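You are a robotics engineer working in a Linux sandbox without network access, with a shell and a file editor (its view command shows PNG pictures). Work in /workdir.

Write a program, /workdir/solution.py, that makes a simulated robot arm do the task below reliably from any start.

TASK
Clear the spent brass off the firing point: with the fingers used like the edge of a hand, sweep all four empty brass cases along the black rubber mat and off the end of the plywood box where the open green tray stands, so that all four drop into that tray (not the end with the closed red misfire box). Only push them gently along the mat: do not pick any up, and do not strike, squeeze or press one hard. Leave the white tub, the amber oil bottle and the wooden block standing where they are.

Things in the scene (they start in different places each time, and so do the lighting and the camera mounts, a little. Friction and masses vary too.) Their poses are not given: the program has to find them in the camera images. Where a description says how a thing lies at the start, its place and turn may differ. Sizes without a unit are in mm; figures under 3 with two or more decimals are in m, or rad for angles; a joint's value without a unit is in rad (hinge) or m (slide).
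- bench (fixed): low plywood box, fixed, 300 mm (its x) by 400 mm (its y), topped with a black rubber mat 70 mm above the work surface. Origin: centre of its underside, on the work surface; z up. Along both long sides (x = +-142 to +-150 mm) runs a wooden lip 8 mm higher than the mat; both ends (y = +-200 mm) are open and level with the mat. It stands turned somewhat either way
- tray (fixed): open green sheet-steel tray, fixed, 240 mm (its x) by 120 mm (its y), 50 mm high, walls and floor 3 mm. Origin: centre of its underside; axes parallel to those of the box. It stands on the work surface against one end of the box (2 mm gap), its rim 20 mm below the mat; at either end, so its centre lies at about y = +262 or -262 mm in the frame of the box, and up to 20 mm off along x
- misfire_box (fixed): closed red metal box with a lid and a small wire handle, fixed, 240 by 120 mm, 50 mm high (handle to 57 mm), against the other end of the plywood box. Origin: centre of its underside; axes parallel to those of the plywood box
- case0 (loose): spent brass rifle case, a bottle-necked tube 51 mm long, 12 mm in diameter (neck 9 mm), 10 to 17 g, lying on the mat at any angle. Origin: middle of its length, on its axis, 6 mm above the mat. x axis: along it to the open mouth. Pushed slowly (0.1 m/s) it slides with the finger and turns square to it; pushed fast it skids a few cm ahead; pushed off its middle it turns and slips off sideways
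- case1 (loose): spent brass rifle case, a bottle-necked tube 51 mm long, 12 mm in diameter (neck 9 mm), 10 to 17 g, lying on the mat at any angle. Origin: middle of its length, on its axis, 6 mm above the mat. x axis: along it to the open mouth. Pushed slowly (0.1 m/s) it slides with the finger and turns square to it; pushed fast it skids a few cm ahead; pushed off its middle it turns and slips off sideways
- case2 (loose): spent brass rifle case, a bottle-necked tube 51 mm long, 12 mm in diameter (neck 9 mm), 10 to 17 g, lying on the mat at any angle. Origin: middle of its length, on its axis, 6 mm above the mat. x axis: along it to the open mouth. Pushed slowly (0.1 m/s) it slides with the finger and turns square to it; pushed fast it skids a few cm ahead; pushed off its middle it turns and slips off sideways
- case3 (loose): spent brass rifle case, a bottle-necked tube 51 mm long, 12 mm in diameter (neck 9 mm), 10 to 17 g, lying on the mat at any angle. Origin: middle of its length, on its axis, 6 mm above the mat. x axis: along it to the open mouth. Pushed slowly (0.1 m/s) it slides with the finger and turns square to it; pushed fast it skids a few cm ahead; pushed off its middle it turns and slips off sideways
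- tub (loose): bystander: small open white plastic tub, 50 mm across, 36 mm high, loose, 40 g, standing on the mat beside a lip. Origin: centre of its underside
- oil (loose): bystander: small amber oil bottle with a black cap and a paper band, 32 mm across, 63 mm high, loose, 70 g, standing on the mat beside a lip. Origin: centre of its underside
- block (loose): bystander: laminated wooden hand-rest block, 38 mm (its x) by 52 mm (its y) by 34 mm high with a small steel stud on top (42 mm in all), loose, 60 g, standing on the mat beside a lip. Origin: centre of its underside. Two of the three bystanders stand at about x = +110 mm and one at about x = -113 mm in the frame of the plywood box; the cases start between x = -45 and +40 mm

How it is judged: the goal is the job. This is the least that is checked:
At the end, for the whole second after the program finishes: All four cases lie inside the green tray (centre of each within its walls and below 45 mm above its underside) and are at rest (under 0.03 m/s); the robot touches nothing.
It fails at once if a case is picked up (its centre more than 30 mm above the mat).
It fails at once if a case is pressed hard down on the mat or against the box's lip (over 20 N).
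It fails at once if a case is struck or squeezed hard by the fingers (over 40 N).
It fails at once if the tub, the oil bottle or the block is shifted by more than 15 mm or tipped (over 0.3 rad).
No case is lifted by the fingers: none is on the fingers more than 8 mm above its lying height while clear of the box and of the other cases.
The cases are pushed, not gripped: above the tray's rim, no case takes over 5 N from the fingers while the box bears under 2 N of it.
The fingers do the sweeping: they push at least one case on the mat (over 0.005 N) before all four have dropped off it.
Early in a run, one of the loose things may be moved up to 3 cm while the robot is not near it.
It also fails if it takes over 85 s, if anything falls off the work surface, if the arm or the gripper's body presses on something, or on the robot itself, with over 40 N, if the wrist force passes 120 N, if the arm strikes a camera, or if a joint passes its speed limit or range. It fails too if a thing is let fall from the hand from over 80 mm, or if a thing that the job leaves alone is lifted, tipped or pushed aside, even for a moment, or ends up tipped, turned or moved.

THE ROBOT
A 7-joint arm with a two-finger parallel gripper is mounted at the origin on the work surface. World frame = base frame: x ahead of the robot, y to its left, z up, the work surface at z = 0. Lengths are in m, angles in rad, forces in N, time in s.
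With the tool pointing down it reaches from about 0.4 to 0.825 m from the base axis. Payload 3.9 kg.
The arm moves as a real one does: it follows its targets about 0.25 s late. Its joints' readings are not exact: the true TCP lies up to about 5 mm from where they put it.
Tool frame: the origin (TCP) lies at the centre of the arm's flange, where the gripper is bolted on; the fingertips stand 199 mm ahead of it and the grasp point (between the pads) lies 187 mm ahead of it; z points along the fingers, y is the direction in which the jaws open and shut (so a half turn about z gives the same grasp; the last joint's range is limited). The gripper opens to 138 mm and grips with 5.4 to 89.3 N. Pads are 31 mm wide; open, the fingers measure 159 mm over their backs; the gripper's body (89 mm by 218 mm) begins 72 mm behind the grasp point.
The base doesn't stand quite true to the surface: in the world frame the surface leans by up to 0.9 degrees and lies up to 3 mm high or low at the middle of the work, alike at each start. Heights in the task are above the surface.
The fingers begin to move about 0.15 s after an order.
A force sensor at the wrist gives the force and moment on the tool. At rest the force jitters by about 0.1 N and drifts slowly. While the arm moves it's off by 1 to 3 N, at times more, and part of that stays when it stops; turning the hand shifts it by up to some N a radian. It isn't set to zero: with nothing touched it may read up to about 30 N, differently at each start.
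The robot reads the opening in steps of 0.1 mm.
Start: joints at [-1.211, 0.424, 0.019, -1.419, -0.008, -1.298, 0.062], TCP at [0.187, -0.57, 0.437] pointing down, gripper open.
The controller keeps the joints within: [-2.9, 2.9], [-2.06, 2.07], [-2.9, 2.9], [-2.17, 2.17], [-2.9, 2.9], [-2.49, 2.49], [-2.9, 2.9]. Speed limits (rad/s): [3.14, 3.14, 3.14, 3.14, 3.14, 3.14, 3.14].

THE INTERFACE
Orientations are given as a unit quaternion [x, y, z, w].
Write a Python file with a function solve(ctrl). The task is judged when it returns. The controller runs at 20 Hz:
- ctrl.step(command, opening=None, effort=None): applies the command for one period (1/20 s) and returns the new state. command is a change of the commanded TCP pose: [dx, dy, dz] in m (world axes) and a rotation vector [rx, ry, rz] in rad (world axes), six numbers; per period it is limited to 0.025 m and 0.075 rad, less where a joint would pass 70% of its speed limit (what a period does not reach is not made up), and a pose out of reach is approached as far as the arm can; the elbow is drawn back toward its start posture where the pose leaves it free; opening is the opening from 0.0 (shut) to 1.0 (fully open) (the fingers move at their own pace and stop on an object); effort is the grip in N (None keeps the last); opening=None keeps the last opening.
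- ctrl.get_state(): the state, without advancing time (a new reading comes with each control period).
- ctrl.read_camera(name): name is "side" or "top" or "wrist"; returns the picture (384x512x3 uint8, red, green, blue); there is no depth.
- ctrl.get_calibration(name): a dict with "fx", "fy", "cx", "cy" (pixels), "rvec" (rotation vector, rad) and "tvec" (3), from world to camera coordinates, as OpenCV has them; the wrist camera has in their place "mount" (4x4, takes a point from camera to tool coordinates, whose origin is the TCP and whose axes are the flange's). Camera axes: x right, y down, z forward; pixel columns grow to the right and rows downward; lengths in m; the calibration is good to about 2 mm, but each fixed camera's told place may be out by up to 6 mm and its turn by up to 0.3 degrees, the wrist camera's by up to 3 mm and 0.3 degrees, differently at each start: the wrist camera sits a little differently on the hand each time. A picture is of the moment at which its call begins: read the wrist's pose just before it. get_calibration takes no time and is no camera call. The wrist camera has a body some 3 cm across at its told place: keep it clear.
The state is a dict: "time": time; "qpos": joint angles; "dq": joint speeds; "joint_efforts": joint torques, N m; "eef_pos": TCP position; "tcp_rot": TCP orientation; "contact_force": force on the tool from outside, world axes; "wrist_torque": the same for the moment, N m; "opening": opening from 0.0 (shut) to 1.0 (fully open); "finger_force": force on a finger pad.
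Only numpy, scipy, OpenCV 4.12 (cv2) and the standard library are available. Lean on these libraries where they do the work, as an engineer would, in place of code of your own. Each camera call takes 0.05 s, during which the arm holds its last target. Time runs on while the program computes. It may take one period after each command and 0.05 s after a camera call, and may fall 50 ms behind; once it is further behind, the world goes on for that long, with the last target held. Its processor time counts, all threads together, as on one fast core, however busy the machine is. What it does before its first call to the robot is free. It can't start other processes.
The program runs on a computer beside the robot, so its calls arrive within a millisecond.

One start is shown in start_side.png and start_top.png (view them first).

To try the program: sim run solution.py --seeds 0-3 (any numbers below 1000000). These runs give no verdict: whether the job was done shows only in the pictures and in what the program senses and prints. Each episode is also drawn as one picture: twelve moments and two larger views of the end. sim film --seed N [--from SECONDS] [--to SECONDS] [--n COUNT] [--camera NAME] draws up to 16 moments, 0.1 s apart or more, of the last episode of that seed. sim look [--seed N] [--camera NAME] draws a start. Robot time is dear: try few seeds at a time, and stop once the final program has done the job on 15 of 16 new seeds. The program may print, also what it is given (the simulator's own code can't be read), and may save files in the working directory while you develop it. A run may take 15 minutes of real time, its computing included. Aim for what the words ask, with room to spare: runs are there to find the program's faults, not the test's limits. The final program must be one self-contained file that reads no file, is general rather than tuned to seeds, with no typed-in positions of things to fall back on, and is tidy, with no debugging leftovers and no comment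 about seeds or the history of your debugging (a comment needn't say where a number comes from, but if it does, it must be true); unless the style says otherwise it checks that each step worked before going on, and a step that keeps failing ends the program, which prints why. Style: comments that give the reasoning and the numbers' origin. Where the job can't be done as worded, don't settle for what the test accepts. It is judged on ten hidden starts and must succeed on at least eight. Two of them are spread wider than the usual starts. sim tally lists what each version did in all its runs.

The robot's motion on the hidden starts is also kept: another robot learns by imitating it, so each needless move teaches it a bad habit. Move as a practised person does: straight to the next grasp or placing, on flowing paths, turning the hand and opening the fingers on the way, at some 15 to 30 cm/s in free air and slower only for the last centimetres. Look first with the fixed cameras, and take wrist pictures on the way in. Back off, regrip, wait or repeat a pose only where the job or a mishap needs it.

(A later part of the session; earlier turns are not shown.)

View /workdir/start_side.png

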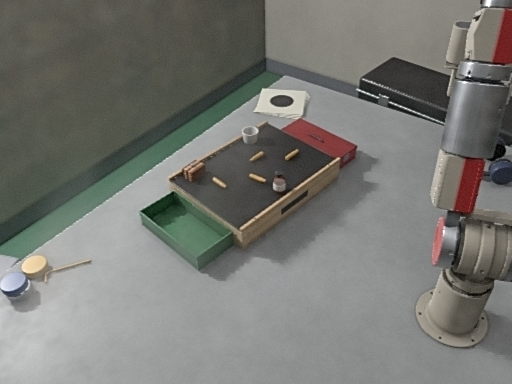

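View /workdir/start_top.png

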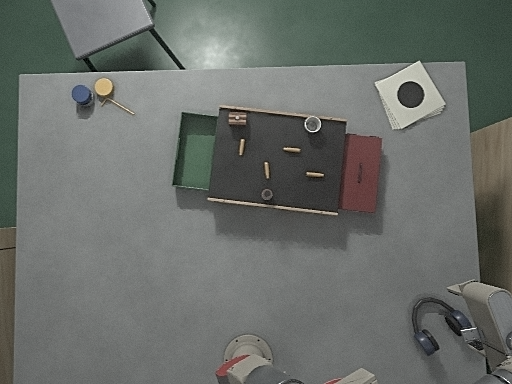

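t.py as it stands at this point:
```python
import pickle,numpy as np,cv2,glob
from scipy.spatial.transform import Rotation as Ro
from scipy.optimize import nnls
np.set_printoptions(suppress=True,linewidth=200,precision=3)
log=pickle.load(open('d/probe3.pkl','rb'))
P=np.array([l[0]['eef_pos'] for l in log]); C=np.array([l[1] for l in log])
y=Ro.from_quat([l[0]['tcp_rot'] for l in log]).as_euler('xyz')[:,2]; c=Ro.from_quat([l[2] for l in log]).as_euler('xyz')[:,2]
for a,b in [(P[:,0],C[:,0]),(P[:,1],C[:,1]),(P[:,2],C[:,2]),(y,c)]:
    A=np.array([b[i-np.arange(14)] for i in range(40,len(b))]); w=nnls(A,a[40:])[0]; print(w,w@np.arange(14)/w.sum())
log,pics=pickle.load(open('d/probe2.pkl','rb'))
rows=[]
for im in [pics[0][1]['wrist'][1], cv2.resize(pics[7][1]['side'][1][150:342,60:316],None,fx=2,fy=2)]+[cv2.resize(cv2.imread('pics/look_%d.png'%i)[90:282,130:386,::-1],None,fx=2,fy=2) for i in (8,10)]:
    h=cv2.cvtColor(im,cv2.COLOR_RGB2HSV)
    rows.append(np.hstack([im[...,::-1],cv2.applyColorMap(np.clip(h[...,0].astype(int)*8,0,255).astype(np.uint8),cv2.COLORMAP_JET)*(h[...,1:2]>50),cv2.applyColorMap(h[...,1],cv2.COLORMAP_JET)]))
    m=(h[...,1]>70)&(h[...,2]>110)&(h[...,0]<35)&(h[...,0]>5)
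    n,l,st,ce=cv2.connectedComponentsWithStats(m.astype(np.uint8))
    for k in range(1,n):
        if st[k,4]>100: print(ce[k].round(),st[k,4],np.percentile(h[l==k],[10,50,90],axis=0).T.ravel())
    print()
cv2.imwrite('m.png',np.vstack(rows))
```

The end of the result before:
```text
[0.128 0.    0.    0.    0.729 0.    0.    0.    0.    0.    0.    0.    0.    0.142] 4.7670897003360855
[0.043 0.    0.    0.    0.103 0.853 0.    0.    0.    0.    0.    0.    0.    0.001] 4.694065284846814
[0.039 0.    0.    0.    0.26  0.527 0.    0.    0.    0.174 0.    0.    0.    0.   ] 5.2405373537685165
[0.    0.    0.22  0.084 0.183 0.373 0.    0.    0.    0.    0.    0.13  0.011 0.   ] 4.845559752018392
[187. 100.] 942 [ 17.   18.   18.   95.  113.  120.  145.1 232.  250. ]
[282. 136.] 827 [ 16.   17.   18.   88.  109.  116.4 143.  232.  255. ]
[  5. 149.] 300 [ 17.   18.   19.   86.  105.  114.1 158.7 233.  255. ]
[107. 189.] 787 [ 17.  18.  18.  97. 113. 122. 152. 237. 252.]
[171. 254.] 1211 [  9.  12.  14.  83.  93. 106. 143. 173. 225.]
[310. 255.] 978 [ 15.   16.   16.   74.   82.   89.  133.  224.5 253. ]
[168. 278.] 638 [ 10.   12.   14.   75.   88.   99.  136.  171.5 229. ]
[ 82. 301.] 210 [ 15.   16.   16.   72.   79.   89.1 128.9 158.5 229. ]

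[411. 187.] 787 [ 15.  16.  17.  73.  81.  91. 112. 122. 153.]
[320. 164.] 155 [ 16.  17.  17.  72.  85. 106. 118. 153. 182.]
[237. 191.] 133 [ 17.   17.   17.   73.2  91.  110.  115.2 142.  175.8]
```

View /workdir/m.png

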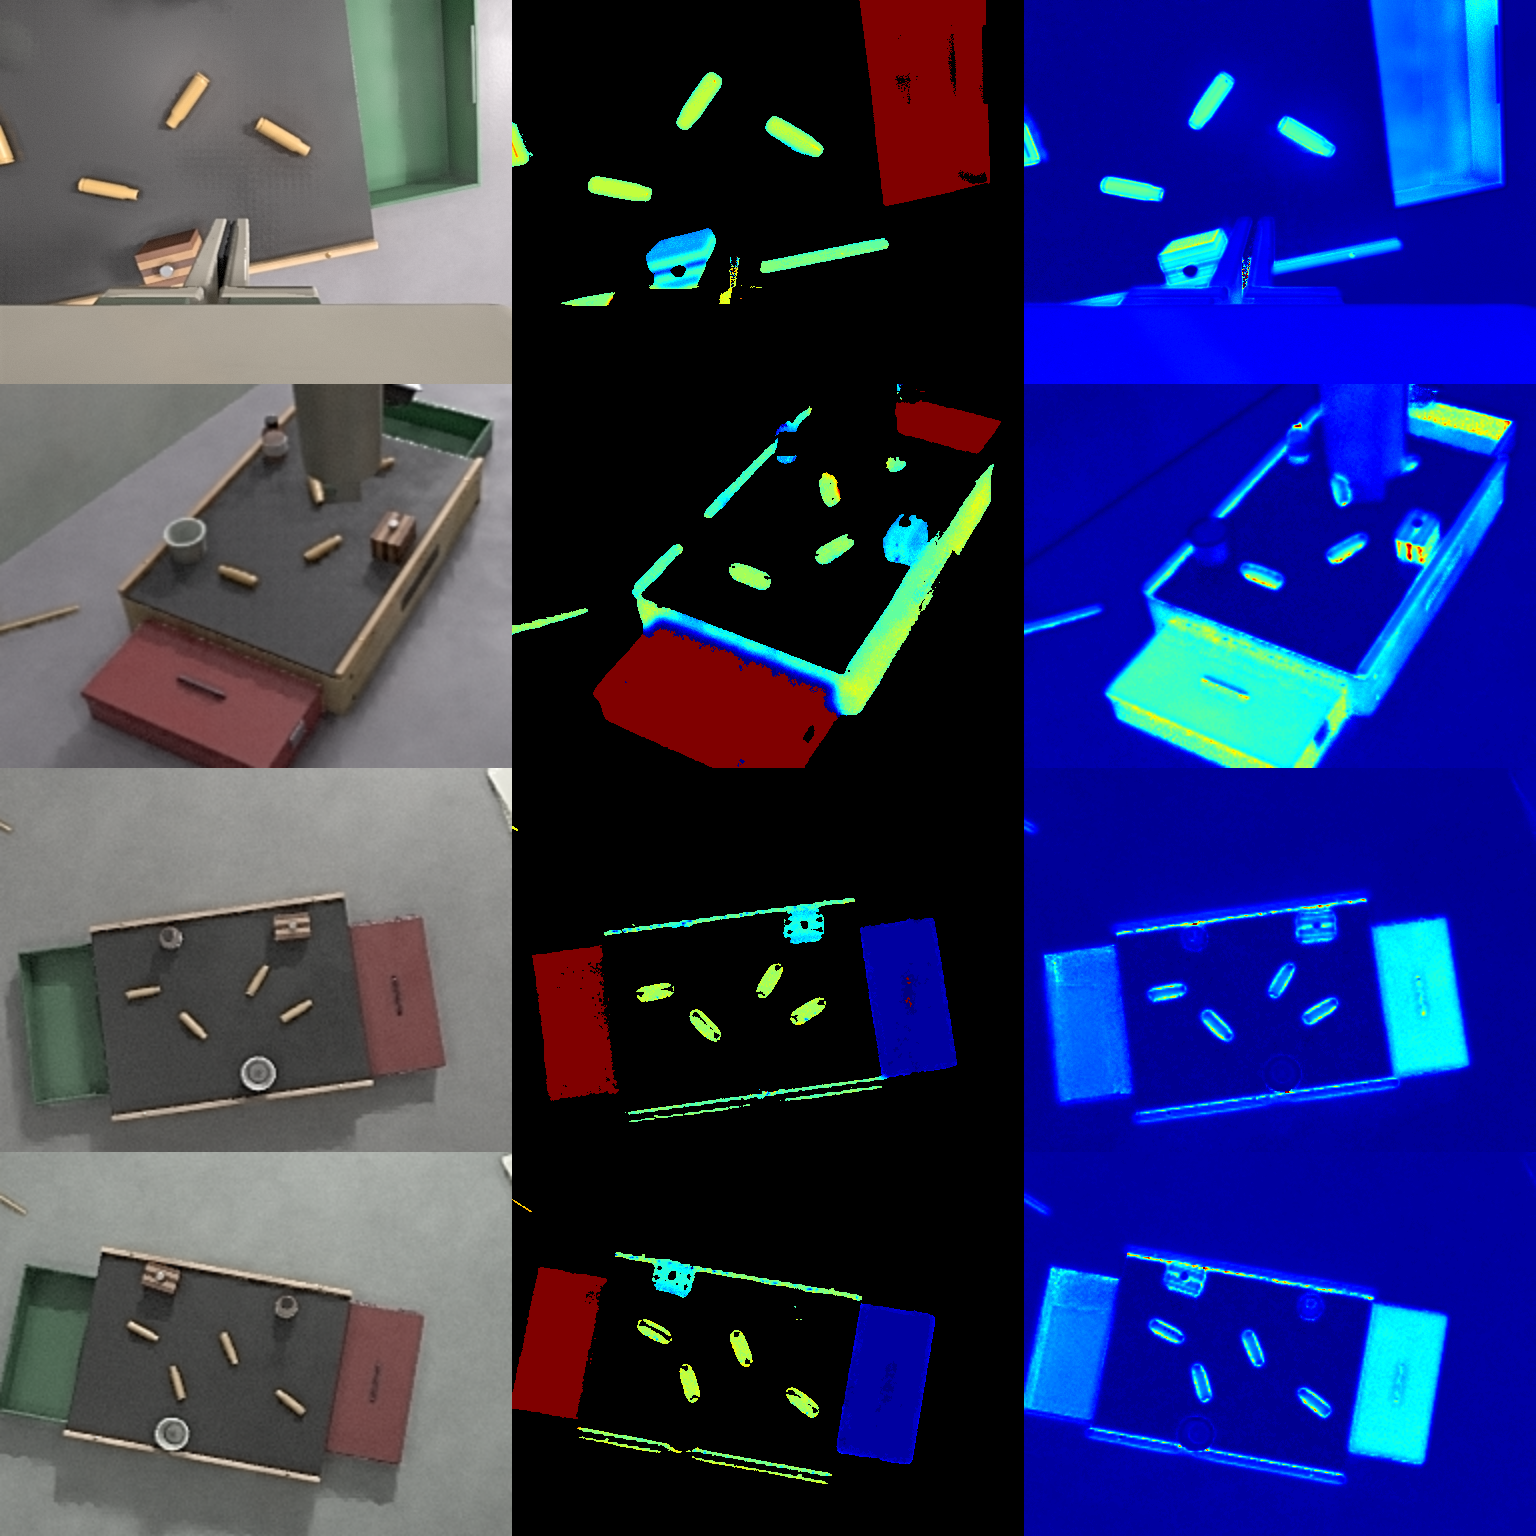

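```bash
cd /workdir; cat > solution.py <<'E'
"""Sweep four spent cases off a rubber mat into the green tray.

The fingers stay shut, and the flat back of one of them is the "edge of the hand".
A case stays on that face only while it lies along it, so each case gets one stroke:
the hand comes down beside the case, parallel to it, feels for the mat, and pushes
along a curve that swings the case round towards the tray. The case nearest the tray
goes first, which leaves the way clear for the next.

The top camera finds the box and what stands on it. The wrist camera places each case
on the way in and watches it during the stroke.

Frames: "world" is the base frame as the joint readings give it. The "mat" frame has
its origin at the middle of the mat, its first axis towards the tray and its second
across the mat. A "heading" is a pushing direction in the mat frame (0: to the tray).
"""
from dataclasses import dataclass

import cv2
import numpy as np
from scipy import ndimage, optimize
from scipy.spatial.transform import Rotation

cv2.setNumThreads(1)    # all threads' processor time counts, so more would gain nothing

# Sizes from the task description (m).
MAT_Z, LIP_Z, TRAY_FLOOR_Z = 0.070, 0.078, 0.003
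MAT_END, MAT_SIDE, LIP_MIDDLE = 0.200, 0.142, 0.146
TRAY_MIDDLE, TRAY_HALF_DEPTH, TRAY_HALF_WIDTH, TRAY_OFFSET = 0.262, 0.060, 0.120, 0.020
CASE_COUNT, CASE_HALF, CASE_RADIUS = 4, 0.0255, 0.006
BOTTLE_RADIUS, BOTTLE_HEIGHT = 0.016, 0.063     # the thinnest and tallest bystander
FINGER_LENGTH = 0.199
FACE_HALF = 0.0155      # half the width of a finger
FACE_OFFSET = 0.0105    # centre of the shut fingers to a finger's back: (159 - 138) / 2 mm
REACH = (0.41, 0.81)    # a little inside the stated 0.4 to 0.825 m
PERIOD = 0.05
TIME_LIMIT = 85.0

# Motion (m, s, rad).
TRAVEL_SPEED, TRAVEL_ACCEL = 0.28, 0.6
TURN_SPEED, TURN_ACCEL = 1.25, 4.0      # the controller allows 1.5 rad/s
PUSH_SPEED = 0.09       # a case stays with the finger at 0.1 m/s and skids ahead if faster
MEET_SPEED = 0.05       # at which the finger first meets the case
PUSH_TURN_SPEED = 0.8
PUSH_ACCEL = 0.2
FEEL_SPEED = 0.012      # the arm's lag then carries it 3 mm on; it yields at some 7 N/mm
SWEEP_HEIGHT = 0.0025   # fingertips over the mat: about midway to the cases' axis
CLEAR_HEIGHT = 0.020    # passes over a 12 mm case
RETURN_HEIGHT = 0.045
OVER_HEIGHT = BOTTLE_HEIGHT + 0.025
MAT_DOUBT = 0.011       # of the untouched mat's height: joint readings 5, surface 3, lean 3 mm
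TOUCH_FORCE = 3.0       # N; moving slowly, the reading wanders by about 1 N


class Failure(Exception):
    """The job cannot be carried on; the message says why."""


def unit(angle):
    return np.stack([np.cos(angle), np.sin(angle)], axis=-1)


def wrap(angle, period=2 * np.pi):
    return (angle + period / 2) % period - period / 2


def limited(vector, length):
    norm = np.linalg.norm(vector)
    return vector if norm <= length else vector * (length / norm)


# --------------------------------------------------------------------------- pictures

@dataclass
class Grid:
    """A level rectangle of square cells. Columns run along its first axis."""
    origin: np.ndarray
    yaw: float
    low: tuple
    high: tuple
    cell: float

    @property
    def shape(self):
        columns, rows = np.round(np.subtract(self.high, self.low) / self.cell).astype(int) + 1
        return rows, columns

    @property
    def axes(self):
        return np.column_stack([unit(self.yaw), unit(self.yaw + np.pi / 2)])

    def local(self, pixels):
        return np.asarray(pixels) * self.cell + self.low

    def pixels(self, local):
        return (np.asarray(local) - self.low) / self.cell

    def world(self, pixels):
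        return self.origin + self.local(pixels) @ self.axes.T


@dataclass
class Picture:
    image: np.ndarray
    projection: np.ndarray      # 3x4, world to pixels
    usable: np.ndarray          # 1 where the picture shows the scene, 0 where the hand

    def flatten(self, grid, z):
        """The view from straight above of the plane at height z, and where it is valid."""
        plane = np.zeros((4, 3))
        plane[:2, :2] = grid.axes * grid.cell
        plane[:, 2] = *grid.world((0, 0)), z, 1
        warp, size = self.projection @ plane, grid.shape[::-1]
        view = cv2.warpPerspective(self.image, warp, size, borderMode=cv2.BORDER_REPLICATE,
                                   flags=cv2.WARP_INVERSE_MAP | cv2.INTER_LINEAR)
        valid = cv2.warpPerspective(self.usable, warp, size,
                                    flags=cv2.WARP_INVERSE_MAP | cv2.INTER_NEAREST)
        return view, valid > 0


def intrinsics(calibration):
    return np.array([[calibration["fx"], 0, calibration["cx"]],
                     [0, calibration["fy"], calibration["cy"]], [0, 0, 1]])


def beside_hand(calibration, shape):
    """Mask of the wrist picture without the shut fingers and the gripper's body."""
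    projection = intrinsics(calibration) @ np.linalg.inv(calibration["mount"])[:3]
    root = FINGER_LENGTH - 0.084        # where the body begins
    slack = 0.003                       # the camera's told place may be out by this much
    corners = np.array([[sx * (FACE_HALF + slack), sy * (FACE_OFFSET + slack), z, 1]
                        for sx in (1, -1) for sy in (1, -1) for z in (root, FINGER_LENGTH)])
    pixels = corners @ projection.T
    pixels = np.round(pixels[:, :2] / pixels[:, 2:]).astype(np.int32)
    mask = np.ones(shape, np.uint8)
    cv2.fillConvexPoly(mask, cv2.convexHull(pixels), 0)
    mask[pixels[0, 1]:] = 0             # the fingers' slides and the body fill the rest
    return mask


def disc(diameter, grid):
    size = int(diameter / grid.cell) | 1
    return cv2.getStructuringElement(cv2.MORPH_ELLIPSE, (size, size))


def warm_strips(view, grid):
    """Brightness above the surroundings of narrow yellow-brown things: brass and lips.

    The cameras blur colour more than brightness, so colour only selects and the outline
    comes from the red channel.
    """
    size = int(0.025 / grid.cell) | 1       # wider than a case, even seen at a slant
    ridge = cv2.morphologyEx(view[..., 0], cv2.MORPH_TOPHAT, np.ones((size, size), np.uint8))
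    hsv = cv2.cvtColor(cv2.blur(view, (3, 3)), cv2.COLOR_RGB2HSV)
    return ridge * (cv2.inRange(hsv, (8, 38, 50), (35, 255, 255)) > 0)


def brass_mask(view, grid):
    ridge = warm_strips(view, grid)
    size = int(0.013 / grid.cell) | 1
    peak = cv2.dilate(ridge, np.ones((size, size), np.uint8))
    return (ridge > 30) & (ridge > 0.35 * peak)


@dataclass
class Case:
    centre: np.ndarray      # world
    yaw: float              # of its axis, world, to within half a turn
    seen_at: float = -1.0   # time of the wrist picture it comes from, if any


def split_rods(points):
    """Share out the points (m) of a blob of touching cases, one 51 x 12 mm rod at a time."""
    rod_points = []
    angles = np.arange(0, np.pi, np.pi / 18)
    while len(rod_points) < CASE_COUNT and len(points) > 0:
        centres = points[::max(1, len(points) // 80)]
        offsets = (points[None] - centres[:, None]).astype(np.float32)
        inside = ((np.abs(offsets @ unit(angles).T.astype(np.float32)) < CASE_HALF + 0.001)
                  & (np.abs(offsets @ unit(angles + np.pi / 2).T.astype(np.float32))
                     < CASE_RADIUS))
        counts = inside.sum(axis=1)
        centre, angle = np.unravel_index(counts.argmax(), counts.shape)
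        if rod_points and counts.max() < 0.5 * len(rod_points[0]):
            break
        rod_points.append(points[inside[centre, :, angle]])
        points = points[~inside[centre, :, angle]]
    return rod_points


def find_cases(view, brass, valid, grid):
    """The cases that lie wholly inside the valid part of a flattened view."""
    count, labels, stats, _ = cv2.connectedComponentsWithStats((brass & valid).astype(np.uint8))
    inner = cv2.erode(valid.astype(np.uint8), np.ones((3, 3), np.uint8))
    case_area = 4 * CASE_HALF * CASE_RADIUS / grid.cell ** 2
    cases = []
    for label in range(1, count):
        left, top, width, height, area = stats[label]
        if not 0.45 * case_area < area < 5 * case_area:
            continue
        rows, columns = np.nonzero(labels[top:top + height, left:left + width] == label)
        rows, columns = rows + top, columns + left
        red, green, blue = view[rows, columns].mean(axis=0)
        # Hue, in sixths of the circle: brass is about 0.6, the wooden block about 0.4.
        if not inner[rows, columns].all() or green - blue < 0.48 * (red - blue):
            continue
        points = grid.world(np.column_stack([columns, rows]))
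        for rod in split_rods(points) if area > 1.5 * case_area else [points]:
            variances, directions = np.linalg.eigh(np.cov(rod.T))
            thickness, length = np.sqrt(12 * variances)     # of an evenly filled rectangle
            if 0.038 < length < 0.062 and thickness < 0.019:
                cases.append(Case(rod.mean(axis=0), np.arctan2(*directions[::-1, 1])))
    return cases


def find_box(top):
    """Centre of the mat and the direction of the tray, from the two wooden lips."""
    grid = Grid(np.array([0.6, 0.0]), 0.0, (-0.5, -0.5), (0.5, 0.5), 0.004)    # all in reach
    view, valid = top.flatten(grid, LIP_Z)
    wood = cv2.GaussianBlur(np.minimum(warm_strips(view, grid) * valid, 60) / np.float32(60),
                            (0, 0), 1.0)
    middle = tuple(grid.pixels((0, 0)))
    half_gap = round(LIP_MIDDLE / grid.cell)
    best = (0.0,)
    for degrees in np.arange(-46, 47, 2.0):
        turn = cv2.getRotationMatrix2D(middle, float(degrees), 1)
        lines = cv2.blur(cv2.warpAffine(wood, turn, grid.shape[::-1]),
                         (1, round(2 * MAT_END / grid.cell) + 1), borderType=cv2.BORDER_CONSTANT)
        _, score, _, (column, row) = cv2.minMaxLoc(
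            np.minimum(lines[:, :-2 * half_gap], lines[:, 2 * half_gap:]))
        if score > best[0]:
            pixel = cv2.invertAffineTransform(turn) @ (column + half_gap, row, 1)
            best = score, *grid.world(pixel), np.radians(degrees + 90)
    if best[0] < 0.25:
        raise Failure("the top camera does not show the two lips of the box")

    # Refine the pose: wood all along both lips, none beyond their ends.
    along = np.linspace(-MAT_END - 0.016, MAT_END + 0.016, 109)
    lips = np.array([(a, b) for b in (-LIP_MIDDLE, LIP_MIDDLE) for a in along])
    weights = np.where(np.abs(lips[:, 0]) <= MAT_END, 1.0, -1.0)

    def misfit(pose):
        points = pose[:2] + lips @ np.array([unit(pose[2]), unit(pose[2] + np.pi / 2)])
        return -weights @ ndimage.map_coordinates(
            wood, grid.pixels(points - grid.origin).T[::-1], order=1)

    start = np.array(best[1:])
    simplex = np.vstack([start, start + np.diag([0.004, 0.004, 0.02])])
    pose = optimize.minimize(misfit, start, method="Nelder-Mead",
                             options={"initial_simplex": simplex, "xatol": 3e-4, "fatol": 0.1}).x

    def greenness(yaw):
        end = Grid(pose[:2], yaw, (TRAY_MIDDLE - 0.04, -0.08), (TRAY_MIDDLE + 0.04, 0.08), 0.004)
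        red, green, _ = top.flatten(end, 0.04)[0].mean(axis=(0, 1))
        return (green - red) / (green + red)

    yaw = max(pose[2], pose[2] - np.pi, key=greenness)
    if greenness(yaw) < 0.04:
        raise Failure("there is no green tray at either end of the box")
    return pose[:2], yaw


# --------------------------------------------------------------------------- the scene

class Scene:
    """What is known of the box, the bystanders and the cases still on the mat."""

    def __init__(self, top):
        self.seen_origin, self.yaw = find_box(top)      # as the top camera has it
        self.origin = self.seen_origin.copy()           # as the arm has it
        self.axes = self.grid(self.origin).axes
        self.touches = []
        self.bystanders = []
        self.cases = self.cases_from_afar(top)
        self.bystanders = self.find_bystanders(top)
        self.map_clearance()
        self.landmarks = list(self.cases)
        self.landmark_shifts = {}

    def grid(self, origin, cell=0.002):
        """The mat between the lips, with a strip beyond each end for a case overhanging it."""
        corner = np.array([MAT_END + 0.026, MAT_SIDE - 0.004])
        return Grid(origin, self.yaw, -corner, corner, cell)

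    def to_mat(self, world):
        return (world - self.origin) @ self.axes

    def to_world(self, mat):
        return self.origin + mat @ self.axes.T

    def tool_yaw(self, heading):
        """Yaw that turns a finger's back to this heading. Of the two fingers, the one is used
        that has the tool's x axis pointing away from the base: mid-range for the last joint."""
        return wrap(self.yaw + np.pi / 2, np.pi) + heading

    def mat_height(self, world):
        """Height of the mat as the arm reads it: a plane through the places touched so far."""
        if not self.touches:
            return np.full(np.shape(world)[:-1], MAT_Z)
        touches = np.array(self.touches)
        middle = touches.mean(axis=0)
        spread = touches - middle
        # Ridge term: (0.4 mm doubt of a touch / 0.01 rad likely lean) squared.
        slope = np.linalg.solve(spread[:, :2].T @ spread[:, :2] + 0.04 ** 2 * np.eye(2),
                                spread[:, :2].T @ spread[:, 2])
        return middle[2] + (world - middle[:2]) @ slope

    def find_bystanders(self, top):
        """Outlines (mat frame) of whatever stands out from the mat and is not a case."""
        grid = self.grid(self.seen_origin)
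        view, _ = top.flatten(grid, MAT_Z + 0.020)      # about half their height
        red = cv2.blur(view[..., 0], (2, 2))
        stands_out = (red > 1.15 * np.median(red) + 6).astype(np.uint8)
        ends = round(float(grid.pixels((0.008 - MAT_END, 0))[0]))
        stands_out[:, :ends] = stands_out[:, -ends:] = 0
        for case in self.cases:
            tips = self.to_mat(case.centre + np.outer((-1, 1), unit(case.yaw)) * CASE_HALF)
            cv2.line(stands_out, *map(tuple, np.round(grid.pixels(tips)).astype(int)), 0, 11)
        stands_out = cv2.morphologyEx(stands_out, cv2.MORPH_CLOSE, disc(0.018, grid))
        stands_out = cv2.morphologyEx(stands_out, cv2.MORPH_OPEN, disc(0.010, grid))
        contours, _ = cv2.findContours(stands_out, cv2.RETR_EXTERNAL, cv2.CHAIN_APPROX_NONE)
        outlines = []
        for contour in contours:
            if cv2.contourArea(contour) * grid.cell ** 2 > 0.3 * np.pi * BOTTLE_RADIUS ** 2:
                # Parts of the bottle are as dark as the mat, so allow its full girth at least.
                points = grid.local(contour[:, 0])
                girth = points.mean(axis=0) + BOTTLE_RADIUS * unit(np.arange(16) * np.pi / 8)
                outlines.append(cv2.convexHull(np.vstack([points, girth]).astype(np.float32))[:, 0])
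        return outlines

    def map_clearance(self):
        """Tabulate the distance from each place to the nearest bystander or lip."""
        self.map = Grid(self.origin, self.yaw, (-0.35, -0.2), (0.35, 0.2), 0.002)
        free = np.ones(self.map.shape, np.uint8)
        for outline in self.bystanders:
            cv2.fillConvexPoly(free, np.round(self.map.pixels(outline)).astype(np.int32), 0)
        self.to_bystander = cv2.distanceTransform(free, cv2.DIST_L2, 5) * self.map.cell

    def bystander_distance(self, mat):
        index = np.clip(np.round(self.map.pixels(mat)).astype(int),
                        0, np.array(self.map.shape[::-1]) - 1)
        return self.to_bystander[index[..., 1], index[..., 0]]

    def clearance(self, mat):
        return np.minimum(self.bystander_distance(mat), MAT_SIDE - np.abs(mat[..., 1]))

    def survey(self, picture, grid, z):
        """Cases on the mat in one picture, with the masks of brass and of what was in view."""
        view, valid = picture.flatten(grid, z + CASE_RADIUS)
        brass = brass_mask(view, grid) & valid
        cases = []
        for case in find_cases(view, brass, valid, grid):
            local = (case.centre - grid.origin) @ self.axes
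            in_bystander = self.bystanders and self.bystander_distance(local) == 0
            if abs(local[0]) < MAT_END + 0.003 and not in_bystander:
                cases.append(case)
        return cases, brass, valid

    def cases_from_afar(self, picture):
        cases = self.survey(picture, self.grid(self.seen_origin), MAT_Z)[0]
        return [Case(case.centre + self.origin - self.seen_origin, case.yaw) for case in cases]

    def update(self, wrist, hand_xy, time):
        """Take in a wrist picture: what it shows replaces what was believed."""
        grid = self.grid(self.origin, 0.0015)
        seen, brass, valid = self.survey(wrist, grid, float(self.mat_height(hand_xy)))
        for case in seen:
            case.seen_at = time
        kept = list(self.cases)
        for case in seen:
            # A case may have been moved by 30 mm, and the top camera may be 12 mm out.
            distances = [np.linalg.norm(old.centre - case.centre) for old in kept]
            if distances and min(distances) < 0.045:
                kept.pop(int(np.argmin(distances)))

        def gone(case):
            column, row = np.round(grid.pixels(self.to_mat(case.centre))).astype(int)
            reach = round(0.040 / grid.cell)
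            around = np.s_[max(row - reach, 0):row + reach, max(column - reach, 0):column + reach]
            return valid[around].size > 0 and valid[around].all() and not brass[around].any()

        self.cases = seen + [case for case in kept if not gone(case)]
        self.register(seen)

    def register(self, seen):
        """Shift the box by as much as the cases appear shifted between top and wrist camera.

        The median passes over a case that has really been moved.
        """
        for index, landmark in enumerate(self.landmarks):
            for case in seen:
                shift = case.centre - landmark.centre
                if np.linalg.norm(shift) < 0.018 and abs(wrap(case.yaw - landmark.yaw, np.pi)) < 0.2:
                    self.landmark_shifts[index] = shift
        if len(self.landmark_shifts) >= 2:
            self.origin = self.seen_origin + np.median(list(self.landmark_shifts.values()), axis=0)


# --------------------------------------------------------------------------- planning

@dataclass
class Stroke:
    case: Case
    path: np.ndarray        # of the fingers' centre, world, from the landing place on
    headings: np.ndarray
    meets_at: int           # index of the point at which the finger meets the case
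    to_tray: bool           # False: only a nudge out of a tight spot
    cost: float


PATH_STEP = 0.004
RUN_OUT = 0.020     # past the end of the mat: 6 mm to roll off, the rest for errors of sight
# Points round the shut fingers, as (ahead, sideways) from their centre.
FINGER_OUTLINE = np.array([(a * FACE_OFFSET, b * FACE_HALF)
                           for a in (-1, 0, 1) for b in (-1, 0, 1) if a or b])


def carry(points, places, headings):
    """Points given as (ahead, sideways), placed at each pose."""
    return (places[..., None, :] + points[:, :1] * unit(headings)[..., None, :]
            + points[:, 1:] * unit(headings + np.pi / 2)[..., None, :])


def case_distance(scene, cases, points):
    """Distance from points (mat frame) to the nearest of these cases."""
    distance = np.full(points.shape[:-1], np.inf)
    for case in cases:
        offset, axis = points - scene.to_mat(case.centre), unit(case.yaw - scene.yaw)
        along = np.clip(offset @ axis, -CASE_HALF + 0.003, CASE_HALF - 0.003)
        distance = np.minimum(distance, np.linalg.norm(offset - along[..., None] * axis, axis=-1))
    return distance - CASE_RADIUS


def steer(start, heading, lane, radius, steps):
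    """Paths of a case pushed straight for 8 mm, to seat it, then turned into a lane."""
    places = np.empty((len(heading), steps, 2))
    headings = np.empty((len(heading), steps))
    place = np.tile(start, (len(heading), 1))
    for step in range(steps):
        places[:, step], headings[:, step] = place, heading
        if step * PATH_STEP >= 0.008:
            wanted = np.clip((lane - place[:, 1]) / 0.10, -0.5, 0.5)
            heading = heading + PATH_STEP * np.clip((wanted - heading) / 0.015,
                                                    -1 / radius, 1 / radius)
        place = place + PATH_STEP * unit(heading)
    return places, headings


def best_stroke(scene, case, places, headings, counts, standoff, gaps, costs, to_tray):
    """The cheapest safe one of several paths for a case, or None.

    places and headings are the case's, of which the first counts[i] belong to path i. The
    fingers' centre follows standoff behind it, and lands a further gap back.
    """
    others = [other for other in scene.cases if other is not case]
    hands = places - standoff[:, None, None] * unit(headings)
    landings = hands[:, 0] - gaps[:, None] * unit(headings[:, 0])
    used = (np.arange(places.shape[1]) < counts[:, None])[:, ::3]
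    tips = np.array([(0, -1), (0, 1)] if to_tray else [(-1, 0), (1, 0)]) * CASE_HALF
    swept = np.concatenate([carry(FINGER_OUTLINE, hands[:, ::3], headings[:, ::3]),
                            carry(tips, places[:, ::3], headings[:, ::3])], axis=2)
    footprint = carry(FINGER_OUTLINE, landings, headings[:, 0])

    def least(values):
        return np.where(used, values, np.inf).min(axis=1)

    def crowding(distance, wanted):
        return np.clip(1 - distance / wanted, 0, 1) ** 2

    room = np.minimum(least(scene.clearance(swept).min(axis=2)),
                      scene.clearance(footprint).min(axis=1))
    # The case's own ends lie where they lie: a stroke need only not make that worse.
    own_ends = scene.to_mat(case.centre + np.outer((-1, 1), unit(case.yaw)) * CASE_HALF)
    room_needed = min(0.007, scene.clearance(own_ends).min() - 0.002)
    landing_room = case_distance(scene, others, footprint).min(axis=1)
    passing_room = least(case_distance(scene, others, swept).min(axis=2))
    world = scene.to_world(np.concatenate([landings[:, None], hands[:, 3::3]], axis=1))
    radii = np.linalg.norm(world, axis=-1)
    overreach = np.maximum(-least(np.minimum(radii - REACH[0], REACH[1] - radii)), 0)
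    # The last joint turns by the tool's yaw less the base's, and stops at 2.9 rad.
    twist = -least(-np.abs(scene.tool_yaw(headings[:, ::3])
                           - np.arctan2(world[..., 1], world[..., 0])))
    costs = (costs + 8 * crowding(room, 0.025) + 6 * crowding(landing_room, 0.020)
             + 2 * crowding(passing_room, 0.010) + 100 * overreach)
    costs[(room < room_needed) | (landing_room < 0.007) | (twist > 2.6)] = np.inf
    best = int(np.argmin(costs))
    if not np.isfinite(costs[best]):
        return None
    lead = np.linspace(landings[best], hands[best, 0], round(gaps[best] / PATH_STEP),
                       endpoint=False)
    return Stroke(case, scene.to_world(np.vstack([lead, hands[best, :counts[best]]])),
                  np.r_[np.full(len(lead), headings[best, 0]), headings[best, :counts[best]]],
                  len(lead), to_tray, costs[best])


def plan_sweep(scene, case, preferred):
    """A stroke that takes the case to the tray. Costs are in radians of turning, or as bad.

    A 31 mm face can swing a 51 mm rod on a radius of about 20 mm before the rod pivots off
    one edge; 40 mm leaves room to spare, 26 mm is for tight places. Meeting the case a
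    little askew is allowed, as it turns square to the finger by itself.
    """
    start = scene.to_mat(case.centre)
    square = wrap(case.yaw - scene.yaw + np.pi / 2, np.pi)
    options = []
    for normal in square, square - np.copysign(np.pi, square):
        if abs(normal) > 2.2:
            continue
        for skew in 0.0, 0.2, 0.45:
            heading = normal - np.copysign(skew, normal)
            # The base joint hunts by up to 7 mm, along the box, so land further back that way.
            gap = 0.011 + 0.006 * abs(np.cos(heading))
            for radius, gap, cost in (0.040, gap, 0.0), (0.026, gap, 0.5), (0.026, 0.008, 1.2):
                options += [(heading, skew, lane, radius, gap, cost + 5 * skew ** 2)
                            for lane in (-0.045, -0.022, 0.0, 0.022, 0.045)]
    heading, skew, lane, radius, gaps, costs = np.array(options).T
    steps = int((MAT_END + RUN_OUT - start[0] + 0.10) / PATH_STEP)
    places, headings = steer(start, heading, lane, radius, steps)
    counts = np.minimum((places[..., 0] < MAT_END + RUN_OUT).sum(axis=1) + 1, steps)
    final = np.arange(len(counts)), counts - 1
    turning = np.cumsum(np.abs(np.diff(headings, axis=1, prepend=headings[:, :1])), axis=1)[final]
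    # The case must leave well inside the tray, wherever within its play that stands.
    wide = np.abs(places[final][:, 1]) - (TRAY_HALF_WIDTH - TRAY_OFFSET - CASE_HALF - 0.015)
    costs = costs + turning + 200 * np.maximum(wide, 0)
    if preferred is not None:
        costs += 1.5 * np.abs(heading - preferred)
    standoff = np.full(len(options), FACE_OFFSET + CASE_RADIUS)
    return best_stroke(scene, case, places, headings, counts, standoff,
                       gaps + FACE_HALF * np.tan(skew), costs, True)


def plan_nudge(scene, case):
    """A 50 mm push on either end, for a case whose sides the fingers cannot get at."""
    heading = wrap(case.yaw - scene.yaw + np.array([0, np.pi]))
    travel = np.arange(0, 0.050, PATH_STEP)
    places = scene.to_mat(case.centre) + travel[:, None] * unit(heading)[:, None]
    costs = np.abs(heading) + np.where(places[:, -1, 0] < CASE_HALF - MAT_END, np.inf, 6)
    return best_stroke(scene, case, places, np.repeat(heading[:, None], len(travel), axis=1),
                       np.full(2, len(travel)), np.full(2, FACE_OFFSET + CASE_HALF),
                       np.full(2, 0.014), costs, False)


def plan(scene, previous=None):
    """The next stroke: for the case nearest the tray, unless that one is hemmed in.

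    The case and the side of a previous plan are kept if they still serve, so that the hand
    does not dither on its way in.
    """
    def rank(case):
        same = previous is not None and np.linalg.norm(case.centre - previous.case.centre) < 0.045
        return not same, -scene.to_mat(case.centre)[0]

    strokes = []
    for case in sorted(scene.cases, key=rank):
        stroke = plan_sweep(scene, case, None if rank(case)[0] else previous.headings[0])
        if stroke is not None and stroke.cost < 6:
            return stroke
        strokes += [stroke, plan_nudge(scene, case)]
    return min((stroke for stroke in strokes if stroke is not None),
               key=lambda stroke: stroke.cost, default=None)


# --------------------------------------------------------------------------- the arm

class Arm:
    """Moves the tip of the shut fingers, pointing down, and takes out the arm's sag."""

    LAG_WEIGHTS = np.array([0.1, 0.25, 0.35, 0.2, 0.1])     # over the last 7 to 3 periods
    # Share of the tracking error taken up per period: slow in x and y, so as not to feed
    # the base joint's hunting, and quick in z, where there are only 2.5 mm to spare.
    TRIM_GAIN = np.array([0.05, 0.05, 0.3])

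    def __init__(self, ctrl):
        self.ctrl = ctrl
        self.calibration = {name: ctrl.get_calibration(name) for name in ("top", "side", "wrist")}
        self.wrist_mask = None
        self.read(ctrl.get_state())
        self.target, self.yaw = self.tip.copy(), self.measured_yaw
        self.velocity, self.yaw_rate = np.zeros(3), 0.0
        self.sent, self.sent_yaw, self.sent_at = self.tip.copy(), self.yaw, self.time
        self.history = [self.sent] * 8
        self.trim = np.zeros(3)
        self.tilt_trim = np.zeros(3)

    def read(self, state):
        self.state = state
        self.time = state["time"]
        self.rotation = Rotation.from_quat(state["tcp_rot"]).as_matrix()
        self.tip = state["eef_pos"] + FINGER_LENGTH * self.rotation[:, 2]
        self.measured_yaw = np.arctan2(self.rotation[1, 0], self.rotation[0, 0])
        self.force = np.asarray(state["contact_force"])

    @property
    def dt(self):
        """Time the next command has to cover: it makes up for a picture taken before it."""
        return PERIOD if self.time - self.sent_at < PERIOD / 2 else 2 * PERIOD

    def look(self, name):
        calibration = self.calibration[name]
        self.read(self.ctrl.get_state())
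        image = self.ctrl.read_camera(name)
        if name == "wrist":
            tool = np.eye(4)
            tool[:3, :3], tool[:3, 3] = self.rotation, self.state["eef_pos"]
            pose = np.linalg.inv(tool @ calibration["mount"])[:3]
            if self.wrist_mask is None:
                self.wrist_mask = beside_hand(calibration, image.shape[:2])
            usable = self.wrist_mask
        else:
            pose = np.column_stack([Rotation.from_rotvec(calibration["rvec"]).as_matrix(),
                                    calibration["tvec"]])
            usable = np.ones(image.shape[:2], np.uint8)
        self.read(self.ctrl.get_state())
        return Picture(image, intrinsics(calibration) @ pose, usable)

    def send(self, target, yaw, trim=True):
        """Command one period. trim=False where the mat may be what holds the arm back."""
        self.velocity, self.yaw_rate = (target - self.target) / self.dt, (yaw - self.yaw) / self.dt
        self.target, self.yaw = target, yaw
        step = limited(target - self.trim - self.sent, 0.024)
        turn = float(np.clip(yaw - self.sent_yaw, -0.072, 0.072))
        upright = 0.03 * np.cross(self.rotation[:, 2], (0, 0, -1))      # slowly, as in x and y
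        self.read(self.ctrl.step(np.r_[step, upright[:2], turn], opening=0.0, effort=10.0))
        held = max(round((self.time - self.sent_at) / PERIOD) - 1, 0)
        self.history = (self.history + [self.sent] * held + [self.sent + step])[-8:]
        self.sent, self.sent_yaw, self.sent_at = self.sent + step, self.sent_yaw + turn, self.time
        if trim:
            error = self.tip - self.LAG_WEIGHTS @ self.history[:5]
            self.trim = limited(self.trim + self.TRIM_GAIN * (error - self.trim), 0.025)

    def glide(self, goal, yaw, speed=TRAVEL_SPEED, climb=0.2):
        """One period towards a goal that may change, with speed and acceleration limited."""
        def advance(error, rate, top_speed, accel):
            distance = np.linalg.norm(error)
            wanted = limited(7 * error, min(top_speed, np.sqrt(1.6 * accel * distance)))
            return (rate + limited(wanted - rate, accel * self.dt)) * self.dt

        error = goal - self.target
        step = np.r_[advance(error[:2], self.velocity[:2], speed, TRAVEL_ACCEL),
                     advance(error[2:], self.velocity[2:], climb, TRAVEL_ACCEL)]
        self.send(self.target + step,
                  self.yaw + advance(yaw - self.yaw, self.yaw_rate, TURN_SPEED, TURN_ACCEL))

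    def move(self, goal, yaw):
        while np.linalg.norm(goal - self.target) > 0.003 or abs(yaw - self.yaw) > 0.03:
            self.glide(goal, yaw)


# --------------------------------------------------------------------------- the job

def approach(arm, scene):
    """Fly to just above the landing place, replanning from wrist pictures on the way.

    Returns the stroke to make from there, or None if no case turns out to be left.
    """
    began = arm.time
    stroke = plan(scene)
    looked_at = -np.inf
    far = True
    while arm.time < began + 10:
        if stroke is None:
            if scene.cases:
                raise Failure("the fingers cannot get behind any case without touching something")
            return None
        landing, yaw = stroke.path[0], scene.tool_yaw(stroke.headings[0])
        distance = np.linalg.norm(landing - arm.target[:2])
        confirmed = stroke.case.seen_at >= began
        # The rest of the way, in time: the descent ends as travel and turn do.
        remaining = max(distance, 0.08 * abs(yaw - arm.yaw) - 0.004)
        mat = float(scene.mat_height(landing))
        lowest = CLEAR_HEIGHT if scene.touches else CLEAR_HEIGHT + 0.006
        if confirmed and remaining < 0.004 and arm.target[2] < mat + lowest + 0.008:
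            return stroke

        far = far and arm.target[2] > mat + RETURN_HEIGHT + 0.02
        height = min(lowest + 0.7 * remaining, arm.target[2] - mat if far else RETURN_HEIGHT)
        if not confirmed and distance < 0.04:
            height = OVER_HEIGHT        # from higher up the fingers hide less
        # Stay above the bystanders until the rest of the way is clear of them. The planner
        # has already passed the landing place itself.
        way = scene.to_mat(np.linspace(arm.target[:2], landing, 40))
        room = scene.bystander_distance(way)
        speed = TRAVEL_SPEED
        blocked = room < min(0.034, room[-1] - 0.003)
        if blocked.any():
            height = max(height, OVER_HEIGHT)
            if arm.target[2] < mat + OVER_HEIGHT - 0.012:
                speed = min(speed, 2.5 * distance * np.argmax(blocked) / len(way))
        arm.glide(np.r_[around_base(arm.target[:2], landing), mat + height], yaw, speed)

        if distance < 0.30 and (remaining > 0.012 or not confirmed) and arm.time > looked_at + 0.17:
            looked_at = arm.time
            scene.update(arm.look("wrist"), arm.tip[:2], looked_at)
            stroke = plan(scene, stroke)
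    raise Failure("the wrist camera does not find the case where it should be")


def around_base(here, goal):
    """The goal, or a point to aim for meanwhile if the straight way passes too near the base."""
    way = goal - here
    share = -here @ way / max(way @ way, 1e-9)
    nearest = here + share * way
    radius, wanted = np.linalg.norm(nearest), min(REACH[0] + 0.02, np.linalg.norm(goal))
    if not 0 < share < 1 or radius >= wanted:
        return goal
    return goal + nearest / radius * (wanted - radius) / share


def land(arm, scene, stroke):
    """Lower the fingers until they feel the mat. False if they come down on something else.

    The stroke must run within 3 mm of the right height, which neither the cameras nor the
    joint readings can give; a touch does.
    """
    landing, yaw = stroke.path[0], scene.tool_yaw(stroke.headings[0])
    expected = float(scene.mat_height(landing))
    doubt = 0.004 if scene.touches else MAT_DOUBT
    forces = [arm.force[2]]
    while arm.tip[2] > expected - doubt - 0.003:
        above = arm.target[2] - expected - doubt
        arm.glide(np.r_[landing, expected - 0.05], yaw, climb=FEEL_SPEED + 5 * max(above, 0))
        forces.append(arm.force[2])
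        # Measured against the recent past, as the sensor's zero shifts with every move.
        rise = forces[-1] - np.median(forces[-12:])
        slow = arm.tip[2] < expected + doubt + 0.002
        if rise > (TOUCH_FORCE if slow else 2 * TOUCH_FORCE):
            if not slow:
                return False
            scene.touches.append(arm.tip.copy())
            return True
    raise Failure("the fingers feel no mat where it should be")


def case_at_finger(arm, scene, heading):
    """Where the pushed case is, as (ahead, sideways) of the fingers' centre; None if lost."""
    arm.read(arm.ctrl.get_state())
    grid = Grid(arm.tip[:2], scene.yaw + heading, (0.0, -0.050), (0.080, 0.050), 0.001)
    view, valid = arm.look("wrist").flatten(
        grid, float(scene.mat_height(grid.origin)) + CASE_RADIUS)
    rows, columns = np.nonzero(brass_mask(view, grid) & valid)
    points = grid.local(np.column_stack([columns, rows]))
    # Brass somewhere ahead of the face. The finger may hide half the case, so ask for little.
    return points.mean(axis=0) if np.sum(np.abs(points[:, 1]) < FACE_HALF) > 25 else None


def push(arm, scene, stroke):
    """Make the stroke. True if the case stayed before the finger to the end."""
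    path, headings = stroke.path, stroke.headings
    lengths = np.linalg.norm(np.diff(path, axis=0), axis=1)
    along = np.r_[0, np.cumsum(lengths)]
    speeds = np.minimum(PUSH_SPEED, PUSH_TURN_SPEED
                        / np.maximum(np.abs(np.gradient(headings, along)), 1e-6))
    speeds[:stroke.meets_at + 2] = np.minimum(speeds[:stroke.meets_at + 2], MEET_SPEED)
    speeds = np.sqrt(np.min(speeds ** 2 + 2 * PUSH_ACCEL * np.abs(along - along[:, None]), axis=1))
    heights = scene.mat_height(path)
    heights += scene.touches[-1][2] - heights[0] + SWEEP_HEIGHT
    poses = np.column_stack([path, heights, headings])

    began = looked_at = arm.time
    progress, speed, misses = 0.0, 0.0, 0
    while progress < along[-1]:
        speed = min(speed + PUSH_ACCEL * arm.dt, np.interp(progress, along, speeds))
        progress += speed * arm.dt
        *target, heading = (np.interp(progress, along, column) for column in poses.T)
        # For the length of the arm's lag the fingers are still on the mat.
        arm.send(np.array(target), scene.tool_yaw(heading), trim=arm.time > began + 0.35)
        on_mat = scene.to_mat(arm.tip[:2])[0] < MAT_END - 0.035
        if stroke.to_tray and on_mat and progress > 0.04 and arm.time > looked_at + 0.35:
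            looked_at = arm.time
            found = case_at_finger(arm, scene, arm.measured_yaw - scene.tool_yaw(0))
            misses = 0 if found is not None else misses + 1
            if misses == 2:
                return False
    return True


def rise(arm, scene, height):
    """Straight up from where the hand can stop, to this height over the mat."""
    place = arm.target[:2] + arm.velocity[:2] * 0.1
    arm.move(np.r_[place, scene.mat_height(place) + height], arm.yaw)


def search_mat(arm, scene):
    """Look for cases on the mat with all three cameras; the arm hides some from each."""
    for name in "top", "side":
        for case in scene.cases_from_afar(arm.look(name)):
            if all(np.linalg.norm(case.centre - known.centre) > 0.025 for known in scene.cases):
                scene.cases.append(case)
    scene.update(arm.look("wrist"), arm.tip[:2], arm.time)


def inspect_tray(arm, scene):
    """Wait until the brass in the tray lies still, and count it."""
    grid = Grid(scene.to_world(np.array([TRAY_MIDDLE, 0])), scene.yaw,
                (-TRAY_HALF_DEPTH - 0.005, -TRAY_HALF_WIDTH - TRAY_OFFSET),
                (TRAY_HALF_DEPTH + 0.005, TRAY_HALF_WIDTH + TRAY_OFFSET), 0.0015)
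    z = float(scene.mat_height(grid.origin)) - MAT_Z + TRAY_FLOOR_Z + CASE_RADIUS
    before = None
    for _ in range(12):
        view, valid = arm.look("wrist").flatten(grid, z)
        brass = brass_mask(view, grid) & valid
        if before is not None:
            # Under 3 mm in a quarter of a second is well below 0.03 m/s.
            near = cv2.dilate(before.astype(np.uint8), disc(0.007, grid)) > 0
            if np.sum(brass & ~near & was_valid) < 12:
                break
        before, was_valid = brass, valid
        for _ in range(4):
            arm.glide(arm.target, arm.yaw)
    return brass.sum() * grid.cell ** 2 / (4 * CASE_HALF * CASE_RADIUS)


def clear_mat(arm):
    scene = Scene(arm.look("top"))
    print(f"found {len(scene.cases)} cases and {len(scene.bystanders)} bystanders")
    mishaps = 0
    while True:
        if arm.time > TIME_LIMIT - 12:      # the longest stroke and its approach
            raise Failure("there is no time for another stroke")
        stroke = approach(arm, scene)
        if stroke is None:
            rise(arm, scene, 0.10)
            search_mat(arm, scene)
            if not scene.cases:
                break
            continue
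        landed = land(arm, scene, stroke)
        pushed = landed and push(arm, scene, stroke)
        if landed:
            scene.cases = [case for case in scene.cases if case is not stroke.case]
            scene.landmarks = scene.landmarks
        if pushed and stroke.to_tray:
            print(f"{arm.time:.1f} s: swept a case off the end")
            continue
        if not pushed:
            mishaps += 1
            print(f"{arm.time:.1f} s:", "the case slipped off" if landed else "blocked on landing")
        rise(arm, scene, OVER_HEIGHT)
        if mishaps > 5:
            raise Failure("the strokes keep failing")
        search_mat(arm, scene)
    print(f"{arm.time:.1f} s: the mat is clear; {inspect_tray(arm, scene):.1f} cases in the tray")


def solve(ctrl):
    arm = Arm(ctrl)
    try:
        clear_mat(arm)
    except Failure as failure:
        print("stopped:", failure)
        arm.move(np.r_[arm.target[:2], max(arm.target[2], MAT_Z + OVER_HEIGHT)], arm.yaw)
E
cat > off.py <<'E'
import solution as S, numpy as np, cv2, pickle, glob, time, sys
d=pickle.load(open(sorted(glob.glob('d/p_*'))[0],'rb')); c=d['top'][0]
P=S.intrinsics(c)@np.c_[cv2.Rodrigues(c['rvec'])[0],c['tvec']]
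tiles=[]
for i in range(1,49):
    im=cv2.imread('pics/look_%d.png'%i)[...,::-1].copy(); pic=S.Picture(im,P,np.ones(im.shape[:2],np.uint8))
    t=time.process_time(); sc=S.Scene(pic); t1=time.process_time()
    g=S.Grid(sc.origin,sc.yaw,(-.22,-.16),(.24,.16),.0015); v=pic.flatten(g,.076)[0]
    px=lambda p:np.round(g.pixels(p)).astype(np.int32)
    cv2.rectangle(v,px((-.2,-.146)),px((.2,.146)),(0,255,255))
    for o in sc.bystanders: cv2.polylines(v,[px(o)],True,(255,0,0))
    nb,nc=len(sc.bystanders),len(sc.cases); cs=[]; tp=0
    while sc.cases:
        t2=time.process_time(); st=S.plan(sc); tp=max(tp,time.process_time()-t2)
        if st is None: cs.append(None); break
        cv2.polylines(v,[px(sc.to_mat(st.path))],False,(0,255,0) if st.to_tray else (255,0,255))
        cv2.polylines(v,[px(S.carry(S.FINGER_OUTLINE[[0,2,7,5]],sc.to_mat(st.path[0]),st.headings[0]))],True,(255,255,0))
        cs.append(round(float(st.cost),1)); sc.cases=[c for c in sc.cases if c is not st.case]
    print(i,sc.origin.round(3),round(np.degrees(sc.yaw)),nc,nb,cs,'%.0f %.0f ms'%((t1-t)*1e3,tp*1e3)); tiles.append(v)
for k in (0,1): cv2.imwrite('m%d.png'%k,np.vstack([np.hstack(tiles[k*24+i:k*24+i+6]) for i in range(0,24,6)])[...,::-1])
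E
python3 off.py
```

View /workdir/m0.png

```text
1 [ 0.483 -0.1  ] -101 4 3 [0.1, 0.2, 0.3, 0.4] 76 11 ms
Traceback (most recent call last):
  File "/workdir/off.py", line 7, in <module>
    t=time.process_time(); sc=S.Scene(pic); t1=time.process_time()
                              ~~~~~~~^^^^^
  File "/workdir/solution.py", line 268, in __init__
    self.seen_origin, self.yaw = find_box(top)      # as the top camera has it
                                 ~~~~~~~~^^^^^
  File "/workdir/solution.py", line 234, in find_box
    raise Failure("the top camera does not show the two lips of the box")
solution.Failure: the top camera does not show the two lips of the box
```

```text
The path /workdir/m0.png does not exist. Please provide a valid path.
```

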